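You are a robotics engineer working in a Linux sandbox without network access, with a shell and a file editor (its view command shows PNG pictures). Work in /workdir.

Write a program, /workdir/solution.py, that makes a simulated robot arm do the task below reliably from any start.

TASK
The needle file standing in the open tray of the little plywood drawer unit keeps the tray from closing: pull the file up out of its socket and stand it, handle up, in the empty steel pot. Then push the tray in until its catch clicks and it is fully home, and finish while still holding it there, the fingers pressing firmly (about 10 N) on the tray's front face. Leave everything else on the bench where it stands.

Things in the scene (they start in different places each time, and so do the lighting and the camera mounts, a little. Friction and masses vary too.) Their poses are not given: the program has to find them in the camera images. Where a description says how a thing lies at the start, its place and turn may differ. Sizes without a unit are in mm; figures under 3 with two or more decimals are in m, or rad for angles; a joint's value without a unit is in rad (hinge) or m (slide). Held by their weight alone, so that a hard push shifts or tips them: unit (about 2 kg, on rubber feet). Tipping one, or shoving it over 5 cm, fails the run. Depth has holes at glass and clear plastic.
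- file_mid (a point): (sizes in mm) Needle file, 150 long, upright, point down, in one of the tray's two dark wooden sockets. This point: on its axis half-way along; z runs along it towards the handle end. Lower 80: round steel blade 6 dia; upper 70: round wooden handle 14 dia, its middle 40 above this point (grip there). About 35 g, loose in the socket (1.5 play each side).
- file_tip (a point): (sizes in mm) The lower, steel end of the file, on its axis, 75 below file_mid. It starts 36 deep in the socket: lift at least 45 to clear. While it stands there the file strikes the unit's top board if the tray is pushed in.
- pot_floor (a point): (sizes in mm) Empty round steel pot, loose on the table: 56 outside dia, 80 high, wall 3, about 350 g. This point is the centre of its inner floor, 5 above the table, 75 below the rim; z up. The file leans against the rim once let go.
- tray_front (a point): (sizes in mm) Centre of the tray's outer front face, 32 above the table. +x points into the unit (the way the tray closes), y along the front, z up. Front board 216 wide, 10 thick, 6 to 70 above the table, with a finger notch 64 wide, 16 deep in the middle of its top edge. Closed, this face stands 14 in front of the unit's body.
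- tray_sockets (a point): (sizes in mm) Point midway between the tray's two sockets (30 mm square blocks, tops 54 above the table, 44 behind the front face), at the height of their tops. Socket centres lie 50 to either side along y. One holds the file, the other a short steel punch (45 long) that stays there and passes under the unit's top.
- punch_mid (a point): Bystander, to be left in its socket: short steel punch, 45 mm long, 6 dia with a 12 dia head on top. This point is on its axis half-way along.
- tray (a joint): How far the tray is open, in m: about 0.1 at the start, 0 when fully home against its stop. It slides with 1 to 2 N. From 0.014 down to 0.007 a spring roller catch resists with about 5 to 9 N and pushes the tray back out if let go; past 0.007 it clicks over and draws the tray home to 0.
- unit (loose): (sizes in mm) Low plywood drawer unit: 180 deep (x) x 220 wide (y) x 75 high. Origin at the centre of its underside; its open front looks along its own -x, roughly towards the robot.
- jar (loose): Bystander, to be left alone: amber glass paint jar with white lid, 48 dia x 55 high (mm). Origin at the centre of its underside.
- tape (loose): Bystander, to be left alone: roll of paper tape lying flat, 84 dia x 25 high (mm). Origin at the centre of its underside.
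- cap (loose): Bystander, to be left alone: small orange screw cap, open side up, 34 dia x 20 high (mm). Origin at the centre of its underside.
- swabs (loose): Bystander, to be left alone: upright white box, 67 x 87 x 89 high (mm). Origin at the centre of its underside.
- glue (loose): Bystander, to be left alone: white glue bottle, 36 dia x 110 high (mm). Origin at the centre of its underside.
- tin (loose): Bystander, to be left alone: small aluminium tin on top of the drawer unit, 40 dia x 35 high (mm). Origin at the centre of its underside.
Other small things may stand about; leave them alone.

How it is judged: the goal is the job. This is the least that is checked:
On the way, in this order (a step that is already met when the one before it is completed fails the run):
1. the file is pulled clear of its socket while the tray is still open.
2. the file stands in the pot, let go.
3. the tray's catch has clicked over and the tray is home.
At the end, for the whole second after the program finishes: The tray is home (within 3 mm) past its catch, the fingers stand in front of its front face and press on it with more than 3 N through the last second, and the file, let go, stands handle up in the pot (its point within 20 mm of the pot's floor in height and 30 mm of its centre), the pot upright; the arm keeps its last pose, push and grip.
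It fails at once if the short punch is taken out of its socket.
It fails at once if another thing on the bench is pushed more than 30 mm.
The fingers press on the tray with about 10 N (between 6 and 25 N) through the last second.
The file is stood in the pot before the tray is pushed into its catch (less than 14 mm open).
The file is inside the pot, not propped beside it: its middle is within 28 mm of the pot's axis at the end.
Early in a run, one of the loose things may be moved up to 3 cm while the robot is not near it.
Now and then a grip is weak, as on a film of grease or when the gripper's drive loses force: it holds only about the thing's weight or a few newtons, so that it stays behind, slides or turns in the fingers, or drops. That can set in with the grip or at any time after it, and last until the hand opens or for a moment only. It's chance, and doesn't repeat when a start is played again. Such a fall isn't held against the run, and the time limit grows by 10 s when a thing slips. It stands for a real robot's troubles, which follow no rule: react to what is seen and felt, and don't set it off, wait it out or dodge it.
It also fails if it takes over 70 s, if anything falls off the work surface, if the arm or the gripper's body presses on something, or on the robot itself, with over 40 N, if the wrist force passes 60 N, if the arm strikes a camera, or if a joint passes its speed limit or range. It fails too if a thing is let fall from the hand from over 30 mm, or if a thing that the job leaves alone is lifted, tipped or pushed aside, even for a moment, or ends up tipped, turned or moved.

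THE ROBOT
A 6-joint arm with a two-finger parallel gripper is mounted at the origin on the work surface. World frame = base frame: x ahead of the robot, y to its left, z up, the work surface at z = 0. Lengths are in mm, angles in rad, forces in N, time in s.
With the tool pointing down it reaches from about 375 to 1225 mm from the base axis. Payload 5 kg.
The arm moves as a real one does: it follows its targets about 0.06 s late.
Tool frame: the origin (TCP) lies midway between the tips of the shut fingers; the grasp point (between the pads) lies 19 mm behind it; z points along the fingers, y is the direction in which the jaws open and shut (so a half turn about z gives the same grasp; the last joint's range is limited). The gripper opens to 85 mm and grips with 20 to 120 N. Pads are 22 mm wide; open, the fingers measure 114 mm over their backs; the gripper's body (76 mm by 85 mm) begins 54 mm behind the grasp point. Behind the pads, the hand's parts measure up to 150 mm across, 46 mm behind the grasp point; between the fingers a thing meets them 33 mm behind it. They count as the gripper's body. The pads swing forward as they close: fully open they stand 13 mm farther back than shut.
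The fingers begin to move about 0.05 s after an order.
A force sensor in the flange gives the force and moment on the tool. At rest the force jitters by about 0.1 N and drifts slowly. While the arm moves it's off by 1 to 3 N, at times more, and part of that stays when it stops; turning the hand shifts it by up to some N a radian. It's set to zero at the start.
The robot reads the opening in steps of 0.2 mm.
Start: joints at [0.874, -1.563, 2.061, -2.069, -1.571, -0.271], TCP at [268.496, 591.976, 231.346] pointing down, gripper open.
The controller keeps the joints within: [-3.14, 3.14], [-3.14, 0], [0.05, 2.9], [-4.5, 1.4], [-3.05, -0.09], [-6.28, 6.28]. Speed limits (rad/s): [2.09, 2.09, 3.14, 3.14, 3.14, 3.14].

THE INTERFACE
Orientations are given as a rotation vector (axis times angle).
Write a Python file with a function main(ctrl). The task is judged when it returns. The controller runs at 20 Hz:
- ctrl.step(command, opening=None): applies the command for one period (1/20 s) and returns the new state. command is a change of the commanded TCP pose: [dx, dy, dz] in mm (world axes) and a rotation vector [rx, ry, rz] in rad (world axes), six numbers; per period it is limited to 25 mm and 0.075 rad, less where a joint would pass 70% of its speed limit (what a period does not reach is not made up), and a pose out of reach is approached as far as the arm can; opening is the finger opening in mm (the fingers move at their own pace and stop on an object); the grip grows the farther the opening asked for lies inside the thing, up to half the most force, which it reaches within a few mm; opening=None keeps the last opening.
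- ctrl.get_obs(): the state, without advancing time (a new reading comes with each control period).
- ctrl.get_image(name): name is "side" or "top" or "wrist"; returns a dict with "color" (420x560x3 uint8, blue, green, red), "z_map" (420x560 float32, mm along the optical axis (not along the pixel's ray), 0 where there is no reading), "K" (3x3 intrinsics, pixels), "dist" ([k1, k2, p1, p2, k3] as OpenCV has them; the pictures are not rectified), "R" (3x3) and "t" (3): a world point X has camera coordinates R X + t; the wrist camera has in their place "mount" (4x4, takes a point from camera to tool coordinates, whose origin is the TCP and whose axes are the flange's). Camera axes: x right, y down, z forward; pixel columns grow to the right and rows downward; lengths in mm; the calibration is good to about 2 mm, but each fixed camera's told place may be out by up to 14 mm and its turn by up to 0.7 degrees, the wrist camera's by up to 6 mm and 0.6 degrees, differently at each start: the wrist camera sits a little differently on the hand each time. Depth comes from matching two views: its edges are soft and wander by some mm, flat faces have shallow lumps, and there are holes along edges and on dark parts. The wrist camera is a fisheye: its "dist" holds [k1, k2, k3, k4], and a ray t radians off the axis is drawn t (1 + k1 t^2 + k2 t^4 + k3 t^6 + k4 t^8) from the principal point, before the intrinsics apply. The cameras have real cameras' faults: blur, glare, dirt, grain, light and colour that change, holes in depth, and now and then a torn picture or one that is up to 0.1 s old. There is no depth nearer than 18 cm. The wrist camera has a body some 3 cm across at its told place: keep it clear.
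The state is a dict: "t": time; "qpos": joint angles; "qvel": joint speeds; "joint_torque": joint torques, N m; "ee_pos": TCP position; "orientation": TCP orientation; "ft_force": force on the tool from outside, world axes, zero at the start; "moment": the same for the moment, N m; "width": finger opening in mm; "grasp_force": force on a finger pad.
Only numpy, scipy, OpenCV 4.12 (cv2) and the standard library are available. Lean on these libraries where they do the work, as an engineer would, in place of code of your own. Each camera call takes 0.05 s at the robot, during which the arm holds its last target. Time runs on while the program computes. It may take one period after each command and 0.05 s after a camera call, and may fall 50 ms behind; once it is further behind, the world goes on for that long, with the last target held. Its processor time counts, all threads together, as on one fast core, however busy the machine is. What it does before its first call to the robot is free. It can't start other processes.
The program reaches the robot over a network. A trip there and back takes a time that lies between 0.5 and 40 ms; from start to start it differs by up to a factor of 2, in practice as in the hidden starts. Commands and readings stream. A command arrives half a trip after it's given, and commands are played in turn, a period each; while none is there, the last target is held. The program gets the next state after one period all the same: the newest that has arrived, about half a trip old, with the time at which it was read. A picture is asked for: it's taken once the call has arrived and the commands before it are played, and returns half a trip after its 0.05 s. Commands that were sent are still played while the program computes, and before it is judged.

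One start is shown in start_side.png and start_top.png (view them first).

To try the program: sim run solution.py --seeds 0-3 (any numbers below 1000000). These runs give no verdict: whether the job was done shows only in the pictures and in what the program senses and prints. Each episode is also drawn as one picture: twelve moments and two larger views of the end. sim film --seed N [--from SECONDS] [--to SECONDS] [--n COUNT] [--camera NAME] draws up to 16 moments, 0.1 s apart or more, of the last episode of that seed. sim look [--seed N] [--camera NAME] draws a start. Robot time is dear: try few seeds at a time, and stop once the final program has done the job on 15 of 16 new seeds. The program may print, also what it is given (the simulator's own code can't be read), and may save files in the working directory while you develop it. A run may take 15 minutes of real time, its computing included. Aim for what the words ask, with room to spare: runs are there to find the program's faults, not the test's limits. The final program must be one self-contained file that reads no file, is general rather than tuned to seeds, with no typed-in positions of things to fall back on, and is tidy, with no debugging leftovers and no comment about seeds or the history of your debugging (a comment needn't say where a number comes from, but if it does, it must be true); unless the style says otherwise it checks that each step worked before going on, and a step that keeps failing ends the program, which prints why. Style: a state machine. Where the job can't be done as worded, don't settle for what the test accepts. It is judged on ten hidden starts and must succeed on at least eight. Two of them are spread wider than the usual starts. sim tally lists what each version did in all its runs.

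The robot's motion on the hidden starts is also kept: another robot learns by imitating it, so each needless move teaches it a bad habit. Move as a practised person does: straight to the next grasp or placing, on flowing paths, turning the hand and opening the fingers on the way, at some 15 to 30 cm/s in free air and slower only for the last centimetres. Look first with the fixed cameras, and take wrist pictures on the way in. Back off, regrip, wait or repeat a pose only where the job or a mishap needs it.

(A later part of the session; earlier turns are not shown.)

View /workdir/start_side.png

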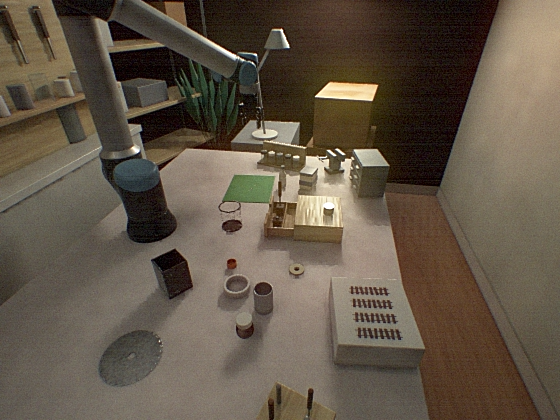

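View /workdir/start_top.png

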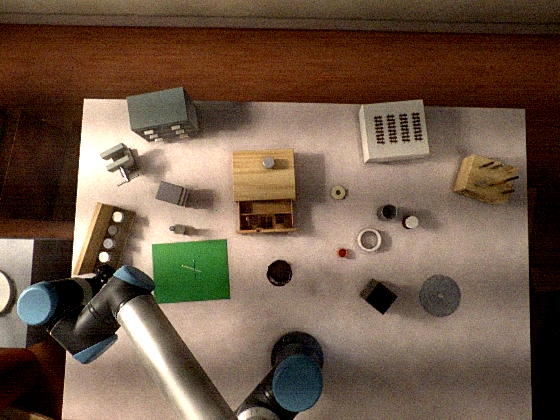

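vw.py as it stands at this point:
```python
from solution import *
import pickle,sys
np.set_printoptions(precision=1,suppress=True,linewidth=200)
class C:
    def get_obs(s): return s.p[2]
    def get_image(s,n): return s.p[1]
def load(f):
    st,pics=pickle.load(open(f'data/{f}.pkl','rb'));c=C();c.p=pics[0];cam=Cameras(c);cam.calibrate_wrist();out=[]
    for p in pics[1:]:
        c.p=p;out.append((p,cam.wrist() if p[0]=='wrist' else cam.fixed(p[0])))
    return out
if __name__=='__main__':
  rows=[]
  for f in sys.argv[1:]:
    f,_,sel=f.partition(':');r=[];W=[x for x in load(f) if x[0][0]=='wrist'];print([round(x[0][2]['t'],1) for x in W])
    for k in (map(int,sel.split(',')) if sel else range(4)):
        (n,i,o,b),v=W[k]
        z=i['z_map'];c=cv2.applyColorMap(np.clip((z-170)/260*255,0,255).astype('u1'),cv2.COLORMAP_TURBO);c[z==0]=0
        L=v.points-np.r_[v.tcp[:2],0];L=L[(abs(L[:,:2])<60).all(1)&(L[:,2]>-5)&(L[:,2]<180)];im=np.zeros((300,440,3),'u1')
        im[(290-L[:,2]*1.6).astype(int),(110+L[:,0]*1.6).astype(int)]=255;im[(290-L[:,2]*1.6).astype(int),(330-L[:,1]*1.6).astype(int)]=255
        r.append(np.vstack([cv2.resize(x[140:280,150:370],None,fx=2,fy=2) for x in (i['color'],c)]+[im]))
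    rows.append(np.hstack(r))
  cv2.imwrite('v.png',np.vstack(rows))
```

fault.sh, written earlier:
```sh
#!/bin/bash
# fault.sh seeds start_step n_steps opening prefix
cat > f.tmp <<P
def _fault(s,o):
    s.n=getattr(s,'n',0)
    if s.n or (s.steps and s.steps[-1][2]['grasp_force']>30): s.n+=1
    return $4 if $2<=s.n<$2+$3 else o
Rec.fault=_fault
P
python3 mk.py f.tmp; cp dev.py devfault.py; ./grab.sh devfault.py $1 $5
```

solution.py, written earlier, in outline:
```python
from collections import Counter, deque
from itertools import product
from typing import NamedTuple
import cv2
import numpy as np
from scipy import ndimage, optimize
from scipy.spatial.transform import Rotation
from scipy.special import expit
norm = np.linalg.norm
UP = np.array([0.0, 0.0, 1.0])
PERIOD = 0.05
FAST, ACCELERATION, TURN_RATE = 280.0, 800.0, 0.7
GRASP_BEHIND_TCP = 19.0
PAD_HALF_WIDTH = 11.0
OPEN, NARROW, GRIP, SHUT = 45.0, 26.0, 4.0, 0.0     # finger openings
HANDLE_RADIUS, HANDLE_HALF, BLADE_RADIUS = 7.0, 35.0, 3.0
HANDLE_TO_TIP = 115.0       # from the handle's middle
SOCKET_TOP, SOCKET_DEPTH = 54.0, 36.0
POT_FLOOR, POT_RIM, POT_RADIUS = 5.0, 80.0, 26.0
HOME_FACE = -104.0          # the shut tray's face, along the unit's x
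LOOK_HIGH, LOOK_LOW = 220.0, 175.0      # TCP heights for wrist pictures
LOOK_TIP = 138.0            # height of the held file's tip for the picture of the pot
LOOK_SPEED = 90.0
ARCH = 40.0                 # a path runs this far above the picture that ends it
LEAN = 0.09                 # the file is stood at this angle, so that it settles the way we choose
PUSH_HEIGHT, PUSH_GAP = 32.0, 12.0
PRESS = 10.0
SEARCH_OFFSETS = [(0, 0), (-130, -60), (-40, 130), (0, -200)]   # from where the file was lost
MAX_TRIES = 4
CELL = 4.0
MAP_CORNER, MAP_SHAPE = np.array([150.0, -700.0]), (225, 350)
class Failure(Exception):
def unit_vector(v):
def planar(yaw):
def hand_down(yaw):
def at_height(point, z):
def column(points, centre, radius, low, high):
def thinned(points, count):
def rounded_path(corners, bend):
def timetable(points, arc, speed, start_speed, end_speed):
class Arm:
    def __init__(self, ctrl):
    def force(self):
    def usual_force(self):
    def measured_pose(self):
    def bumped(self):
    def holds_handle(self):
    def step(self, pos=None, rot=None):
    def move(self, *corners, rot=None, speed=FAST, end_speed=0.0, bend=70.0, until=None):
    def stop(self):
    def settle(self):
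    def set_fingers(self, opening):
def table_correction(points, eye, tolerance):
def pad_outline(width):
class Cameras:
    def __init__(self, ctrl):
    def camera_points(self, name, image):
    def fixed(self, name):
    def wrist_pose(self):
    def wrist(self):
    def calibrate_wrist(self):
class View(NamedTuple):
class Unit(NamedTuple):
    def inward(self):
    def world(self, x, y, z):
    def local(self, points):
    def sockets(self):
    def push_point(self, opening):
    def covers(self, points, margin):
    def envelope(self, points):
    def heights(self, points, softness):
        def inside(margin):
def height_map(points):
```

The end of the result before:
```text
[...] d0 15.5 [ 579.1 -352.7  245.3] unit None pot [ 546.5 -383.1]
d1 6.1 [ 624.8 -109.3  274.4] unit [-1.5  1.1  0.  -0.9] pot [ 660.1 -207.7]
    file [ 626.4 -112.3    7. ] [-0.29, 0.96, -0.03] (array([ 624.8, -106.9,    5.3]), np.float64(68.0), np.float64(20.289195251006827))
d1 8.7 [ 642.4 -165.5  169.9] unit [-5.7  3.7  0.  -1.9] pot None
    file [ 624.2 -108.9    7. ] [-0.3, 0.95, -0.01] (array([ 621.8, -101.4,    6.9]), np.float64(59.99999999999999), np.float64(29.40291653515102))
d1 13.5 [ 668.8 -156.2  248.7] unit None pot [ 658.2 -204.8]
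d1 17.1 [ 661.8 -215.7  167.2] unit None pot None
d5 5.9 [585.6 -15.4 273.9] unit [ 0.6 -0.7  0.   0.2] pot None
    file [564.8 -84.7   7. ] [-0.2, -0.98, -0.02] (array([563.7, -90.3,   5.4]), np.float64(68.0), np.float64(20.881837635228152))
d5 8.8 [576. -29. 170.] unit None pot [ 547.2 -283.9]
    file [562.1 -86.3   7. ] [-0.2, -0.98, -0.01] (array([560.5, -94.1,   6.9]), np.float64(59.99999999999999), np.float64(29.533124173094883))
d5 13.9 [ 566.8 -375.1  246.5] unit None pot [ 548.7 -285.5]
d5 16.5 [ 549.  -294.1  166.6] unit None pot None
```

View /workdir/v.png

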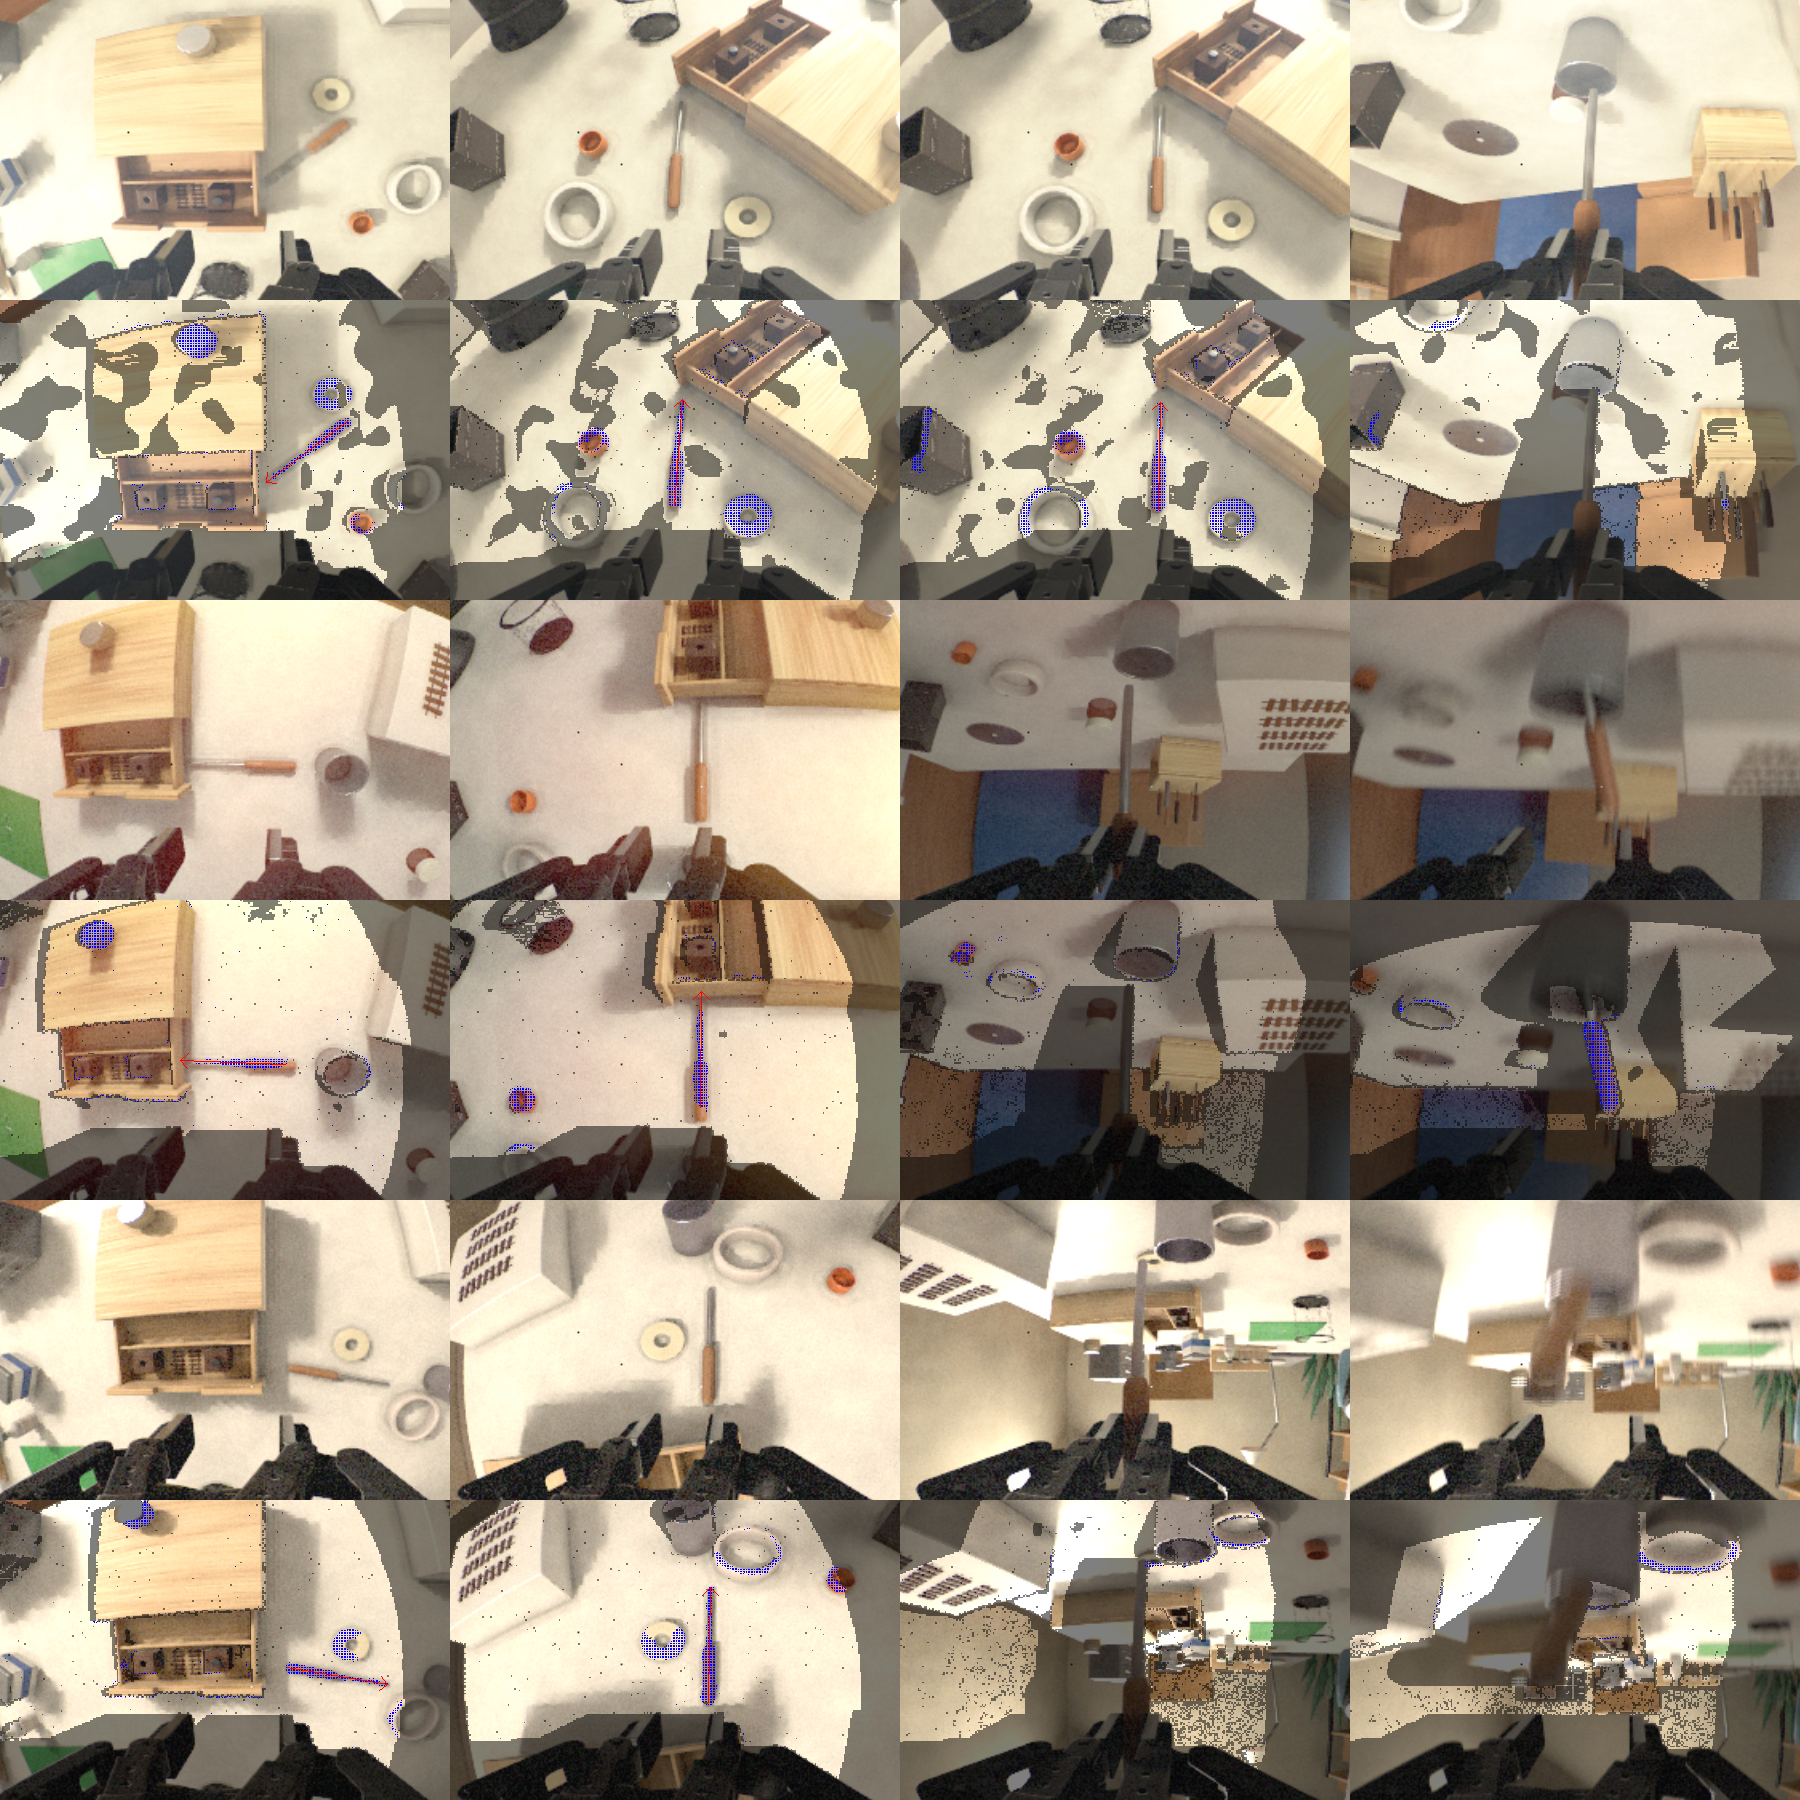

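```bash
cd /workdir; python3 - <<'E'
from vw import *
import solution as S
L=load('c10');top=np.vstack([v for p,v in L if p[0]=='top'][:2]);H=height_map(top);u=fit_unit(top,search_unit(H),3);pot=search_pot(H,u)
W=[x[1] for x in L if x[0][0]=='wrist'];u=fit_unit(W[0].points,u,1.5);v=W[2]
F=find_fallen_file(new_points(column(v.points,v.tcp,330,0,180),H,u,pot),v.eye);print(F)
hh=S.hand_hits
def spy(p,t,r):
    n=hh(p,t,r)
    if n<25:
        q=np.array([x for x in p if hh(x[None],t,r)]);print(n,t,r.apply(UP),r.inv().apply(q-t)[:4].round().tolist(),q[:,2].round()[:4])
    return n
S.hand_hits=spy;plan_pick(v.points,*F)
E
./fault.sh 0,8,3 11 6 17 e;  python3 rp.py e0 e8 e3
```

View /workdir/v.png

```text
(array([ 548.1, -241.4,    7. ]), array([ 0.1,  1. , -0. ]))
16 [ 551.8 -211.9    5.4] [ 0.   0.4 -0.9] [[-37.0, 45.0, -69.0], [-39.0, 45.0, -69.0], [-41.0, 45.0, -69.0], [-37.0, 43.0, -69.0]] [57. 56. 55. 56.]
14 [ 551.5 -214.4    5.4] [ 0.   0.4 -0.9] [[-34.0, 45.0, -68.0], [-42.0, 45.0, -70.0], [-37.0, 43.0, -68.0], [-39.0, 43.0, -68.0]] [57. 55. 56. 55.]
12 [ 551.3 -216.2    5.4] [ 0.   0.4 -0.9] [[-40.0, 45.0, -69.0], [-35.0, 40.0, -68.0], [-37.0, 40.0, -68.0], [-41.0, 41.0, -68.0]] [55. 56. 56. 54.]
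seed 0: ran (19.26 s, 0.3 s of it while the program computed)
  peaks (forces smoothed over 0.04 s; joint_speed as a share of its limit): {'wrist_N': 14.67, 'joint_speed': 0.29}
  printed:
      0.0 s  survey
      0.0 s  reach_file
      2.8 s  grip_file
      3.6 s  check_grip
      4.0 s  carry_file
             the file slipped out of the fingers
      5.2 s  find_file
      5.5 s  grip_file
      6.8 s  check_grip
      7.1 s  carry_file
      9.9 s  aim_file
      9.9 s  stand_file
     11.4 s  release_file
     12.2 s  reach_tray
     14.4 s  meet_tray
     15.2 s  close_tray
     16.6 s  press_tray
    Done: the file stands in the pot, the tray is held home with 9.5 N.
    hold drift [ 0.   0.  -0.2] pad 5.0
    data/c_1799217901734713351.pkl
seed 8: ran (19.54 s, 0.24 s of it while the program computed)
  peaks (forces smoothed over 0.04 s; joint_speed as a share of its limit): {'wrist_N': 13.76, 'joint_speed': 0.31}
  printed:
      0.0 s  survey
      0.0 s  reach_file
      2.5 s  grip_file
      3.4 s  check_grip
      3.7 s  carry_file
             the file slipped out of the fingers
      4.9 s  find_file
      5.2 s  grip_file
      6.5 s  check_grip
      6.8 s  carry_file
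      9.8 s  aim_file
      9.8 s  stand_file
     11.2 s  release_file
     11.9 s  reach_tray
     14.3 s  meet_tray
     15.1 s  close_tray
     16.5 s  press_tray
    Done: the file stands in the pot, the tray is held home with 9.7 N.
    hold drift [-0.2 -0.2 -0.1] pad 5.0
    data/c_1799217908703317287.pkl
seed 3: ran (18.27 s, 0.38 s of it while the program computed)
  peaks (forces smoothed over 0.04 s; joint_speed as a share of its limit): {'wrist_N': 15.35, 'joint_speed': 0.3}
  printed:
      0.0 s  survey
      0.0 s  reach_file
      3.3 s  grip_file
      4.1 s  check_grip
      4.4 s  carry_file
             the file slipped out of the fingers
      5.7 s  find_file
      5.9 s  grip_file
      7.2 s  check_grip
      7.5 s  carry_file
      9.2 s  aim_file
      9.2 s  stand_file
     10.7 s  release_file
     11.5 s  reach_tray
     12.5 s  meet_tray
     13.4 s  close_tray
     14.8 s  press_tray
    Done: the file stands in the pot, the tray is held home with 10.1 N.
    hold drift [-0.2 -0.2  0.2] pad 5.1
    data/c_1799217904304476488.pkl
seed 0 drawn, picture: /workdir/pics/film_38_0.png
seed 3 drawn, picture: /workdir/pics/film_38_3.png
seed 8 drawn, picture: /workdir/pics/film_38_8.png
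3 run
e0 5.5 [503.8  63.4 277.4] unit [ 0.9 -0.2 -0.   1.1] pot None
    file [495.8 121.7 134.6] [0.06, 0.05, -1.0] (array([496.7, 122.6, 118.7]), np.float64(0.0), np.float64(4.615560788687994))
e0 10.0 [ 548.5 -400.5  240.3] unit None pot [ 547.4 -388. ]
e0 12.3 [ 546.5 -397.   166.9] unit None pot [ 547.4 -387.3]
e0 14.5 [423.7  88.3 182.2] unit [ 4.1 -3.3  0.   3.9] pot None
e8 5.2 [519.2 147.2 276.7] unit [ 1.9 -0.5 -0.   0.7] pot None
e8 9.9 [ 443.8 -388.3  240.3] unit None pot [ 445.4 -364.4]
e8 12.0 [ 447.9 -373.3  166.1] unit None pot [ 446.  -363.5]
e8 14.3 [475.7 144.  181.7] unit [ 2.2 -2.2  0.   0.3] pot None
    file [523.1 253.5  37.6] [-0.98, -0.19, -0.01] (array([519.9, 252.8,  29.3]), np.float64(68.0), np.float64(21.561028333820246))
e3 6.0 [501.4 -57.3 276.9] unit [ 1.6 -1.3 -0.   0.7] pot [ 461.6 -189.2]
e3 9.3 [ 463.  -204.6  240.5] unit [ 2.3 -3.   0.   2.6] pot [ 461.4 -191.7]
e3 11.6 [ 463.1 -200.8  167.3] unit [ 1.4 -2.8  0.   1.2] pot [ 461.5 -191.3]
e3 12.6 [459.  -55.2 182. ] unit [ 1.2 -2.   0.   1.2] pot [ 460.8 -188.5]
    file [539.5  51.8  37.1] [-0.97, -0.21, 0.08] (array([512.7,  43.6,  31.1]), np.float64(68.0), np.float64(30.126864841988077))
```

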